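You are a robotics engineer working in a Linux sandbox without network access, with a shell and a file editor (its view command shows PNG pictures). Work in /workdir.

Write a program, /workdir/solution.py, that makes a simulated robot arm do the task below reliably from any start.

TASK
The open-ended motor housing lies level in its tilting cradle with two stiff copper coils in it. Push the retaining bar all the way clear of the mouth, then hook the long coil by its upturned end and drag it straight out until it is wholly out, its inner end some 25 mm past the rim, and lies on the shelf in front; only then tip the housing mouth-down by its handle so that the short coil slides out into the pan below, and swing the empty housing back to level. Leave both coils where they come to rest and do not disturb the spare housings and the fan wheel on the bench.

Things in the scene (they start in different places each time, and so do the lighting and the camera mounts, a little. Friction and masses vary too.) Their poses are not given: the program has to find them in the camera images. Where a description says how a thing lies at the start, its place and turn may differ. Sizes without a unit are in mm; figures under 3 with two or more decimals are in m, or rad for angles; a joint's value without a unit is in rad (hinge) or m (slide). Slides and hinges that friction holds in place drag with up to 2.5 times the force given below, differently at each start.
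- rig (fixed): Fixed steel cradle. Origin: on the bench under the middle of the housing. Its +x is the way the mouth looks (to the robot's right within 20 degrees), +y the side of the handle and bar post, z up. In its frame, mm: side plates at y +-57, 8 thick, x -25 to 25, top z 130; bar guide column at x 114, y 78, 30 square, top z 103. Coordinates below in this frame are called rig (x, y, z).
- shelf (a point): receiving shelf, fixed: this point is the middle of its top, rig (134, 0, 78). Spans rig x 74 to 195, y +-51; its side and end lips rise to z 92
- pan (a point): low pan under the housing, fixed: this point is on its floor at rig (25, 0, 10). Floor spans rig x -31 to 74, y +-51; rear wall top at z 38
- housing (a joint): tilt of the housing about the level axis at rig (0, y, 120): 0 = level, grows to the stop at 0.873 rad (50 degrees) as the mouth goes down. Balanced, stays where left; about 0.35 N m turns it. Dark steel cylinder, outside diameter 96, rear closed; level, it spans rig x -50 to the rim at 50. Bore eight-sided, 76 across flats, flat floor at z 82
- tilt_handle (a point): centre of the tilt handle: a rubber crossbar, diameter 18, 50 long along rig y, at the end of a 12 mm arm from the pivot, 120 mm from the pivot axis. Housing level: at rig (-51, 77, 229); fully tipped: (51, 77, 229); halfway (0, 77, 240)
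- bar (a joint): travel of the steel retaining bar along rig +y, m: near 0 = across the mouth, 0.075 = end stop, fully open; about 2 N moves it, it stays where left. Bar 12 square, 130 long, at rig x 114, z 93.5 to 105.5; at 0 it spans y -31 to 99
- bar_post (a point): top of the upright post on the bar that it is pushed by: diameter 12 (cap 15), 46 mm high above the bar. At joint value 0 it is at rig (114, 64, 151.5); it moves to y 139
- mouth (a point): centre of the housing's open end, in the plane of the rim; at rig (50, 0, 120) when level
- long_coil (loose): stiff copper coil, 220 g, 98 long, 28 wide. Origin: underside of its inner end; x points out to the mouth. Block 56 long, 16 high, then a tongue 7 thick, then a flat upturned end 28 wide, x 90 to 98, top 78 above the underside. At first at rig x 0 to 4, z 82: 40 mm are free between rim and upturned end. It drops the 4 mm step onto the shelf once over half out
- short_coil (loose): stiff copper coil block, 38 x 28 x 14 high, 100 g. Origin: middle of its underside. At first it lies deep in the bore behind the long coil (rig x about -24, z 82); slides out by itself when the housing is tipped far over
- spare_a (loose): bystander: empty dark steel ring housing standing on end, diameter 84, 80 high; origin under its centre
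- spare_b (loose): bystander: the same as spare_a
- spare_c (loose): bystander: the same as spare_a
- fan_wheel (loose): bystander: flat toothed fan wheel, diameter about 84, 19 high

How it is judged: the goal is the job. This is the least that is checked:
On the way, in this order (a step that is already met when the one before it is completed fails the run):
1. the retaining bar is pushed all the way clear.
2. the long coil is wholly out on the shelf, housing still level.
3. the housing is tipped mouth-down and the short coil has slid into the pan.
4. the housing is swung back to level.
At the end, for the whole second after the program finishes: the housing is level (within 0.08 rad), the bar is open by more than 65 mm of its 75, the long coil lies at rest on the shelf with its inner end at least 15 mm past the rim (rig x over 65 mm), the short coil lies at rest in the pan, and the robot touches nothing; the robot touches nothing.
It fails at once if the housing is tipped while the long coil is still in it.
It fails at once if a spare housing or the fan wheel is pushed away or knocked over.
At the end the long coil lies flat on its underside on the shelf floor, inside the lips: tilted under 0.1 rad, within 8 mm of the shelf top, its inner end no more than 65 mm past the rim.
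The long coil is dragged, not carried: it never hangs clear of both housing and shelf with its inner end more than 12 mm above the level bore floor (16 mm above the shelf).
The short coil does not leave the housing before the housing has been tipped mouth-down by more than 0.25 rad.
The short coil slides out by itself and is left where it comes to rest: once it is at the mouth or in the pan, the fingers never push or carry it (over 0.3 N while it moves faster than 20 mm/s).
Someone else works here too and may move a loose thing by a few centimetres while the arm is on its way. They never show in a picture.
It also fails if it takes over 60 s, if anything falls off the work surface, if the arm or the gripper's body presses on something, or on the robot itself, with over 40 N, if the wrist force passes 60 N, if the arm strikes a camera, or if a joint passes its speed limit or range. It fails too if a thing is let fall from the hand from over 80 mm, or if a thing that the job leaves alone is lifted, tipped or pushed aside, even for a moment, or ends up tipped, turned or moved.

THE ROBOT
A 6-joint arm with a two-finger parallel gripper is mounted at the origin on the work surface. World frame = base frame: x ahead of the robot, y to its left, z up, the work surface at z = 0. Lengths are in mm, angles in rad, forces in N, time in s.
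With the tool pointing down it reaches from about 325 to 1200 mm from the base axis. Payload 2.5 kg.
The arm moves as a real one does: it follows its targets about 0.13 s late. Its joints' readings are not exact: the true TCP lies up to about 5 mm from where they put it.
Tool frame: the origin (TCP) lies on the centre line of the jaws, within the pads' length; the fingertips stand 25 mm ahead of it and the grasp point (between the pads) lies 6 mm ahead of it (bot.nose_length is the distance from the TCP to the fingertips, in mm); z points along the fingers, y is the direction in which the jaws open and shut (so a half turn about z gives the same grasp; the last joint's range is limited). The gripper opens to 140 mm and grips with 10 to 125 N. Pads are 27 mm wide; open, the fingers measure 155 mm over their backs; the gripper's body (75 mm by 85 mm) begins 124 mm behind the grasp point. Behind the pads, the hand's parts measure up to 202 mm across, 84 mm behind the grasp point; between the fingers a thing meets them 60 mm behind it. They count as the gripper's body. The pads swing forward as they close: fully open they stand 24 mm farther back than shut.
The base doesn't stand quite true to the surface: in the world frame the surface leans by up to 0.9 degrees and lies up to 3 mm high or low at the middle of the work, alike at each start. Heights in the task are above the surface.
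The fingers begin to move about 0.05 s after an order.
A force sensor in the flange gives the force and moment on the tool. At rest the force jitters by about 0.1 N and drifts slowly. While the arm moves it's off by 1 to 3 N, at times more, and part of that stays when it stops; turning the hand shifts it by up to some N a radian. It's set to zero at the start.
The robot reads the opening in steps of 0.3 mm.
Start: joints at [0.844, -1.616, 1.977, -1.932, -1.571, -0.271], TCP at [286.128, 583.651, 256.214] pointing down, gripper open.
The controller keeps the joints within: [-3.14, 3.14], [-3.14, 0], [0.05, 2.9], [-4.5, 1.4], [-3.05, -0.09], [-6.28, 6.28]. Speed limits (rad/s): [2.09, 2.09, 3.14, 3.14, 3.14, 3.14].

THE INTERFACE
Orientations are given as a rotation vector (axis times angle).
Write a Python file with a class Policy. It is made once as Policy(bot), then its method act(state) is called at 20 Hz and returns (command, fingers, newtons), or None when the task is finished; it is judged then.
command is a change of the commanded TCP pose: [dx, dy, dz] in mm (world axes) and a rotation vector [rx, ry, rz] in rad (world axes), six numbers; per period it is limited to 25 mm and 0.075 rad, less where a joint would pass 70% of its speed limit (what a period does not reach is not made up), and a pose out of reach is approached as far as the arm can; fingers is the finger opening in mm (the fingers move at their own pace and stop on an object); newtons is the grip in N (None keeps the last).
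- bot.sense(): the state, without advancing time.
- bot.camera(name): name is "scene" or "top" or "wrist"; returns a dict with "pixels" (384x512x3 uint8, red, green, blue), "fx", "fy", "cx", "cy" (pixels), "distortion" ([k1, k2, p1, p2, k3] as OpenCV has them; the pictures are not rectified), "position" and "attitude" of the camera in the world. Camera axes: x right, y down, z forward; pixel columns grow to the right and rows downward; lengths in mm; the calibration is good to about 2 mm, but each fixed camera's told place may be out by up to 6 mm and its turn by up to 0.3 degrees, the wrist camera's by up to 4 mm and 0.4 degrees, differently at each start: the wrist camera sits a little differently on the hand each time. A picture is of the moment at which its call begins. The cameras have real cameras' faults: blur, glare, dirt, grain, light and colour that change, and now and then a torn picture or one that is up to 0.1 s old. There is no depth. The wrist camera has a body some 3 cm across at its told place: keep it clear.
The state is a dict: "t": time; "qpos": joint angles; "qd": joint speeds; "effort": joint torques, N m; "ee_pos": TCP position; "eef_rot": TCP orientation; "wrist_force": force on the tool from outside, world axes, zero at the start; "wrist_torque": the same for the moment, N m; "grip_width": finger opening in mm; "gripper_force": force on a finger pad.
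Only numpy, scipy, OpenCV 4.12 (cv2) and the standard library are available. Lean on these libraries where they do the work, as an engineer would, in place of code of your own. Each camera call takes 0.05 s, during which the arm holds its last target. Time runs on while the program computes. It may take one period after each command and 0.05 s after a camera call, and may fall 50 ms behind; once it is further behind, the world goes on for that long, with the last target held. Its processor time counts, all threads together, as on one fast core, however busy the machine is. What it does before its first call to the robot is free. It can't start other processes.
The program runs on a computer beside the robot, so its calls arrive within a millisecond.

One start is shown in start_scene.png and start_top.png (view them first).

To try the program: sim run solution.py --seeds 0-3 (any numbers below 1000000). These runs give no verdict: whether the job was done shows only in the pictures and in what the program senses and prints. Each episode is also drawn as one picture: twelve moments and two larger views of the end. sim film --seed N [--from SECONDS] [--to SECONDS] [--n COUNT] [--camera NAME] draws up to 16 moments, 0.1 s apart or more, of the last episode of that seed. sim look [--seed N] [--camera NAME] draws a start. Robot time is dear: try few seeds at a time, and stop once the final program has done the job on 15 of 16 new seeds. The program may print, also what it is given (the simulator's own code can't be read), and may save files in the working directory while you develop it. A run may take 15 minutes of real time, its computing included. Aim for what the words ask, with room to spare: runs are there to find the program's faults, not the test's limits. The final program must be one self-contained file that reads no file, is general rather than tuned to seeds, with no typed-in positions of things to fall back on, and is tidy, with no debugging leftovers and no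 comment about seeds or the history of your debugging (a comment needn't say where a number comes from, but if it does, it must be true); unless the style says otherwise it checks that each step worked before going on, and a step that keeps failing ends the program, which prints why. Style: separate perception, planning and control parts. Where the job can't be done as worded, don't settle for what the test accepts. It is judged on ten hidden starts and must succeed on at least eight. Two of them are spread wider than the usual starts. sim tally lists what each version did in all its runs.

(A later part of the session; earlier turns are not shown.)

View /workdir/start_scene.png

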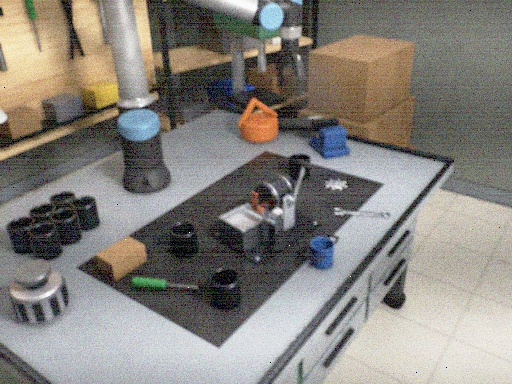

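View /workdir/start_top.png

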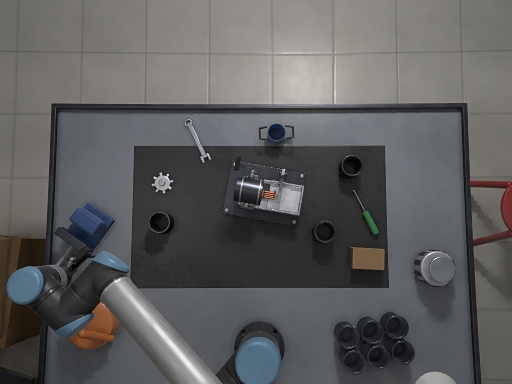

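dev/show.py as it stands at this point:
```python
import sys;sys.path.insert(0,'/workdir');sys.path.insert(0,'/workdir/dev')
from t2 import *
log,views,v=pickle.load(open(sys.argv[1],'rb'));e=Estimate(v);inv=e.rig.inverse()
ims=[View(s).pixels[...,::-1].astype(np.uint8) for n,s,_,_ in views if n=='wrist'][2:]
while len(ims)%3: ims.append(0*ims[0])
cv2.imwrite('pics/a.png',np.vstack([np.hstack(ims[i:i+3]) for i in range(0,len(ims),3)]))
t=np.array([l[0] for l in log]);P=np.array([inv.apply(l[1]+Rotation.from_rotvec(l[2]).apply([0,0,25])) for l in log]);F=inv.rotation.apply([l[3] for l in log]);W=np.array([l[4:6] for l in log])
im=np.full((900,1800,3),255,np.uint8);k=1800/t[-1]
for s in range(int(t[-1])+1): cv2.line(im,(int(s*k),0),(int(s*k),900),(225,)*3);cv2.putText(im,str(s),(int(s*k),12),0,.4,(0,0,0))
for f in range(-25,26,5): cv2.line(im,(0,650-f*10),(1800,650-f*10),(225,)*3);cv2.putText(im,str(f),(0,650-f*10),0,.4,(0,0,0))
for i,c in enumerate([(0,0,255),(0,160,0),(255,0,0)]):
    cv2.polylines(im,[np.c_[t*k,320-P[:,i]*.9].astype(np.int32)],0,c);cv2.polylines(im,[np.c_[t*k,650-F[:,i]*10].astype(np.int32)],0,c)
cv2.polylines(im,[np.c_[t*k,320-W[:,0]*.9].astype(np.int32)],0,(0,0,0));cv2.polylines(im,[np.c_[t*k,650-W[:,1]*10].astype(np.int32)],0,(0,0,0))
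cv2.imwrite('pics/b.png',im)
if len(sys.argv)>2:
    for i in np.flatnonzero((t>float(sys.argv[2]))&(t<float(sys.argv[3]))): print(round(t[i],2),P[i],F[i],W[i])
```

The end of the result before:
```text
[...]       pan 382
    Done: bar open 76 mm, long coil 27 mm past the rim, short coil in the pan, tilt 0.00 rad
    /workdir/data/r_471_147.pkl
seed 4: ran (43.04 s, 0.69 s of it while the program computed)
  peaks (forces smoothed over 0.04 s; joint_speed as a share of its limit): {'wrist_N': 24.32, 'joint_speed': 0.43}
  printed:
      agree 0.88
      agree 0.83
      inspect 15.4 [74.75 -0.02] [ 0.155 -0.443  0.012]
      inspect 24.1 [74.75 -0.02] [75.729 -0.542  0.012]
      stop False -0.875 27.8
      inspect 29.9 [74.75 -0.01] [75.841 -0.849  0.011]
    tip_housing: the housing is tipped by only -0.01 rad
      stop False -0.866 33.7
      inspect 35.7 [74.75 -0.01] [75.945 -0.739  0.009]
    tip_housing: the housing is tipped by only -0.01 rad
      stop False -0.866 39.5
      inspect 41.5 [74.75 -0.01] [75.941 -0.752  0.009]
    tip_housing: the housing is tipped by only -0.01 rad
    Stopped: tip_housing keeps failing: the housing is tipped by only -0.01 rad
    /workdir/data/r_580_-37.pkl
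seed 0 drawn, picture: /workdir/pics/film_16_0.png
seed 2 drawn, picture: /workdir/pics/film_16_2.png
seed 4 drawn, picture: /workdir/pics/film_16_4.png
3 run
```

```bash
cd /workdir; python3 dev/show.py data/r_594_-57.pkl; cp pics/a.png pics/c.png; python3 dev/show.py data/r_580_-37.pkl 26 28
```

View /workdir/pics/c.png

View /workdir/pics/b.png

```text
26.02 [-66.19  77.07 254.78] [-6.36 -0.23 -0.48] [50.09  0.  ]
26.08 [-64.69  77.07 251.72] [-6.4  -0.76 -0.74] [50.09  0.  ]
26.12 [-63.11  77.06 248.5 ] [-6.21 -0.82 -0.27] [50.09  0.  ]
26.18 [-61.48  77.05 245.16] [-6.19 -0.3  -0.44] [50.09  0.  ]
26.22 [-59.8   77.05 241.76] [-5.71 -1.11 -0.76] [50.09  0.  ]
26.28 [-58.13  77.04 238.33] [-6.35 -0.82 -1.61] [50.09  0.  ]
26.32 [-56.46  77.03 234.93] [-5.25 -2.09 -1.54] [50.09  0.  ]
26.38 [-54.83  77.02 231.6 ] [-5.93 -1.85 -1.55] [50.09  0.  ]
26.42 [-53.25  77.01 228.4 ] [-5.95 -0.79 -1.04] [50.09  0.  ]
26.48 [-51.76  77.   225.37] [-5.68 -1.58 -1.03] [50.09  0.  ]
26.52 [-50.39  76.99 222.56] [-5.22 -0.63 -1.35] [50.09  0.  ]
26.58 [-49.14  76.97 220.02] [-5.88  0.08 -0.87] [50.09  0.  ]
26.62 [-48.05  76.96 217.8 ] [-6.13 -0.54 -0.45] [50.09  0.  ]
26.68 [-47.13  76.94 215.94] [-6.44 -0.56 -1.3 ] [50.09  0.  ]
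26.72 [-46.43  76.93 214.49] [-5.97 -0.73 -0.67] [50.09  0.  ]
26.78 [-45.94  76.92 213.5 ] [-6.15 -0.6  -1.09] [50.09  0.  ]
26.82 [-45.66  76.92 212.93] [-6.47 -0.77 -1.08] [50.09  0.  ]
26.88 [-45.52  76.94 212.66] [-6.61 -1.17 -0.66] [50.09  0.  ]
26.92 [-45.45  76.96 212.54] [-6.53 -0.94 -0.72] [50.09  0.  ]
26.98 [-45.43  76.98 212.49] [-6.37 -0.98 -0.96] [40.19  0.  ]
27.02 [-45.41  76.99 212.47] [-6.22 -1.18 -0.93] [27.73  0.  ]
27.08 [-44.29  77.18 213.27] [ 14.89 -10.78  15.32] [21.79 13.13]
27.12 [-44.03  77.14 213.37] [12.03 -8.51 13.42] [21.51 11.45]
27.18 [-44.02  77.13 213.37] [10.79 -8.48 13.15] [21.51 10.95]
27.22 [-43.96  77.13 213.4 ] [ 9.24 -8.08 12.72] [21.51 10.08]
27.28 [-43.87  77.12 213.45] [ 6.6  -7.48 11.86] [21.23  8.61]
27.32 [-43.73  77.11 213.53] [ 2.06 -6.29 10.11] [21.23  6.35]
27.38 [-43.55  77.09 213.64] [-3.09 -4.33  5.82] [21.23  3.23]
27.42 [-43.28  77.09 213.69] [-7.2  -0.67 -1.19] [20.94  0.  ]
27.48 [-42.79  77.04 213.78] [-3.14 -0.57 -0.46] [20.94  0.  ]
27.52 [-43.04  77.18 213.86] [-5.5  -0.11 -0.36] [20.94  0.  ]
27.58 [-43.65  77.15 213.46] [ 1.2  -1.98  5.24] [20.94  4.68]
27.62 [-43.78  77.19 213.38] [ 6.91 -3.5   6.94] [20.94  7.67]
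27.68 [-43.82  77.2  213.35] [ 9.4  -4.31  7.98] [21.23  8.95]
27.72 [-43.83  77.23 213.34] [10.8  -4.04  8.15] [21.23  9.37]
27.78 [-43.83  77.24 213.34] [10.92 -3.89  7.63] [21.23  9.41]
27.82 [-43.82  77.24 213.34] [10.96 -3.83  7.98] [21.23  9.41]
27.88 [-44.6   77.09 212.89] [-5.91 -0.81 -0.74] [31.13  0.  ]
27.92 [-44.93  77.02 212.69] [-6.03 -0.97 -0.73] [43.58  0.  ]
27.98 [-45.01  77.01 212.64] [-5.74 -1.04 -1.02] [49.81  0.  ]
```

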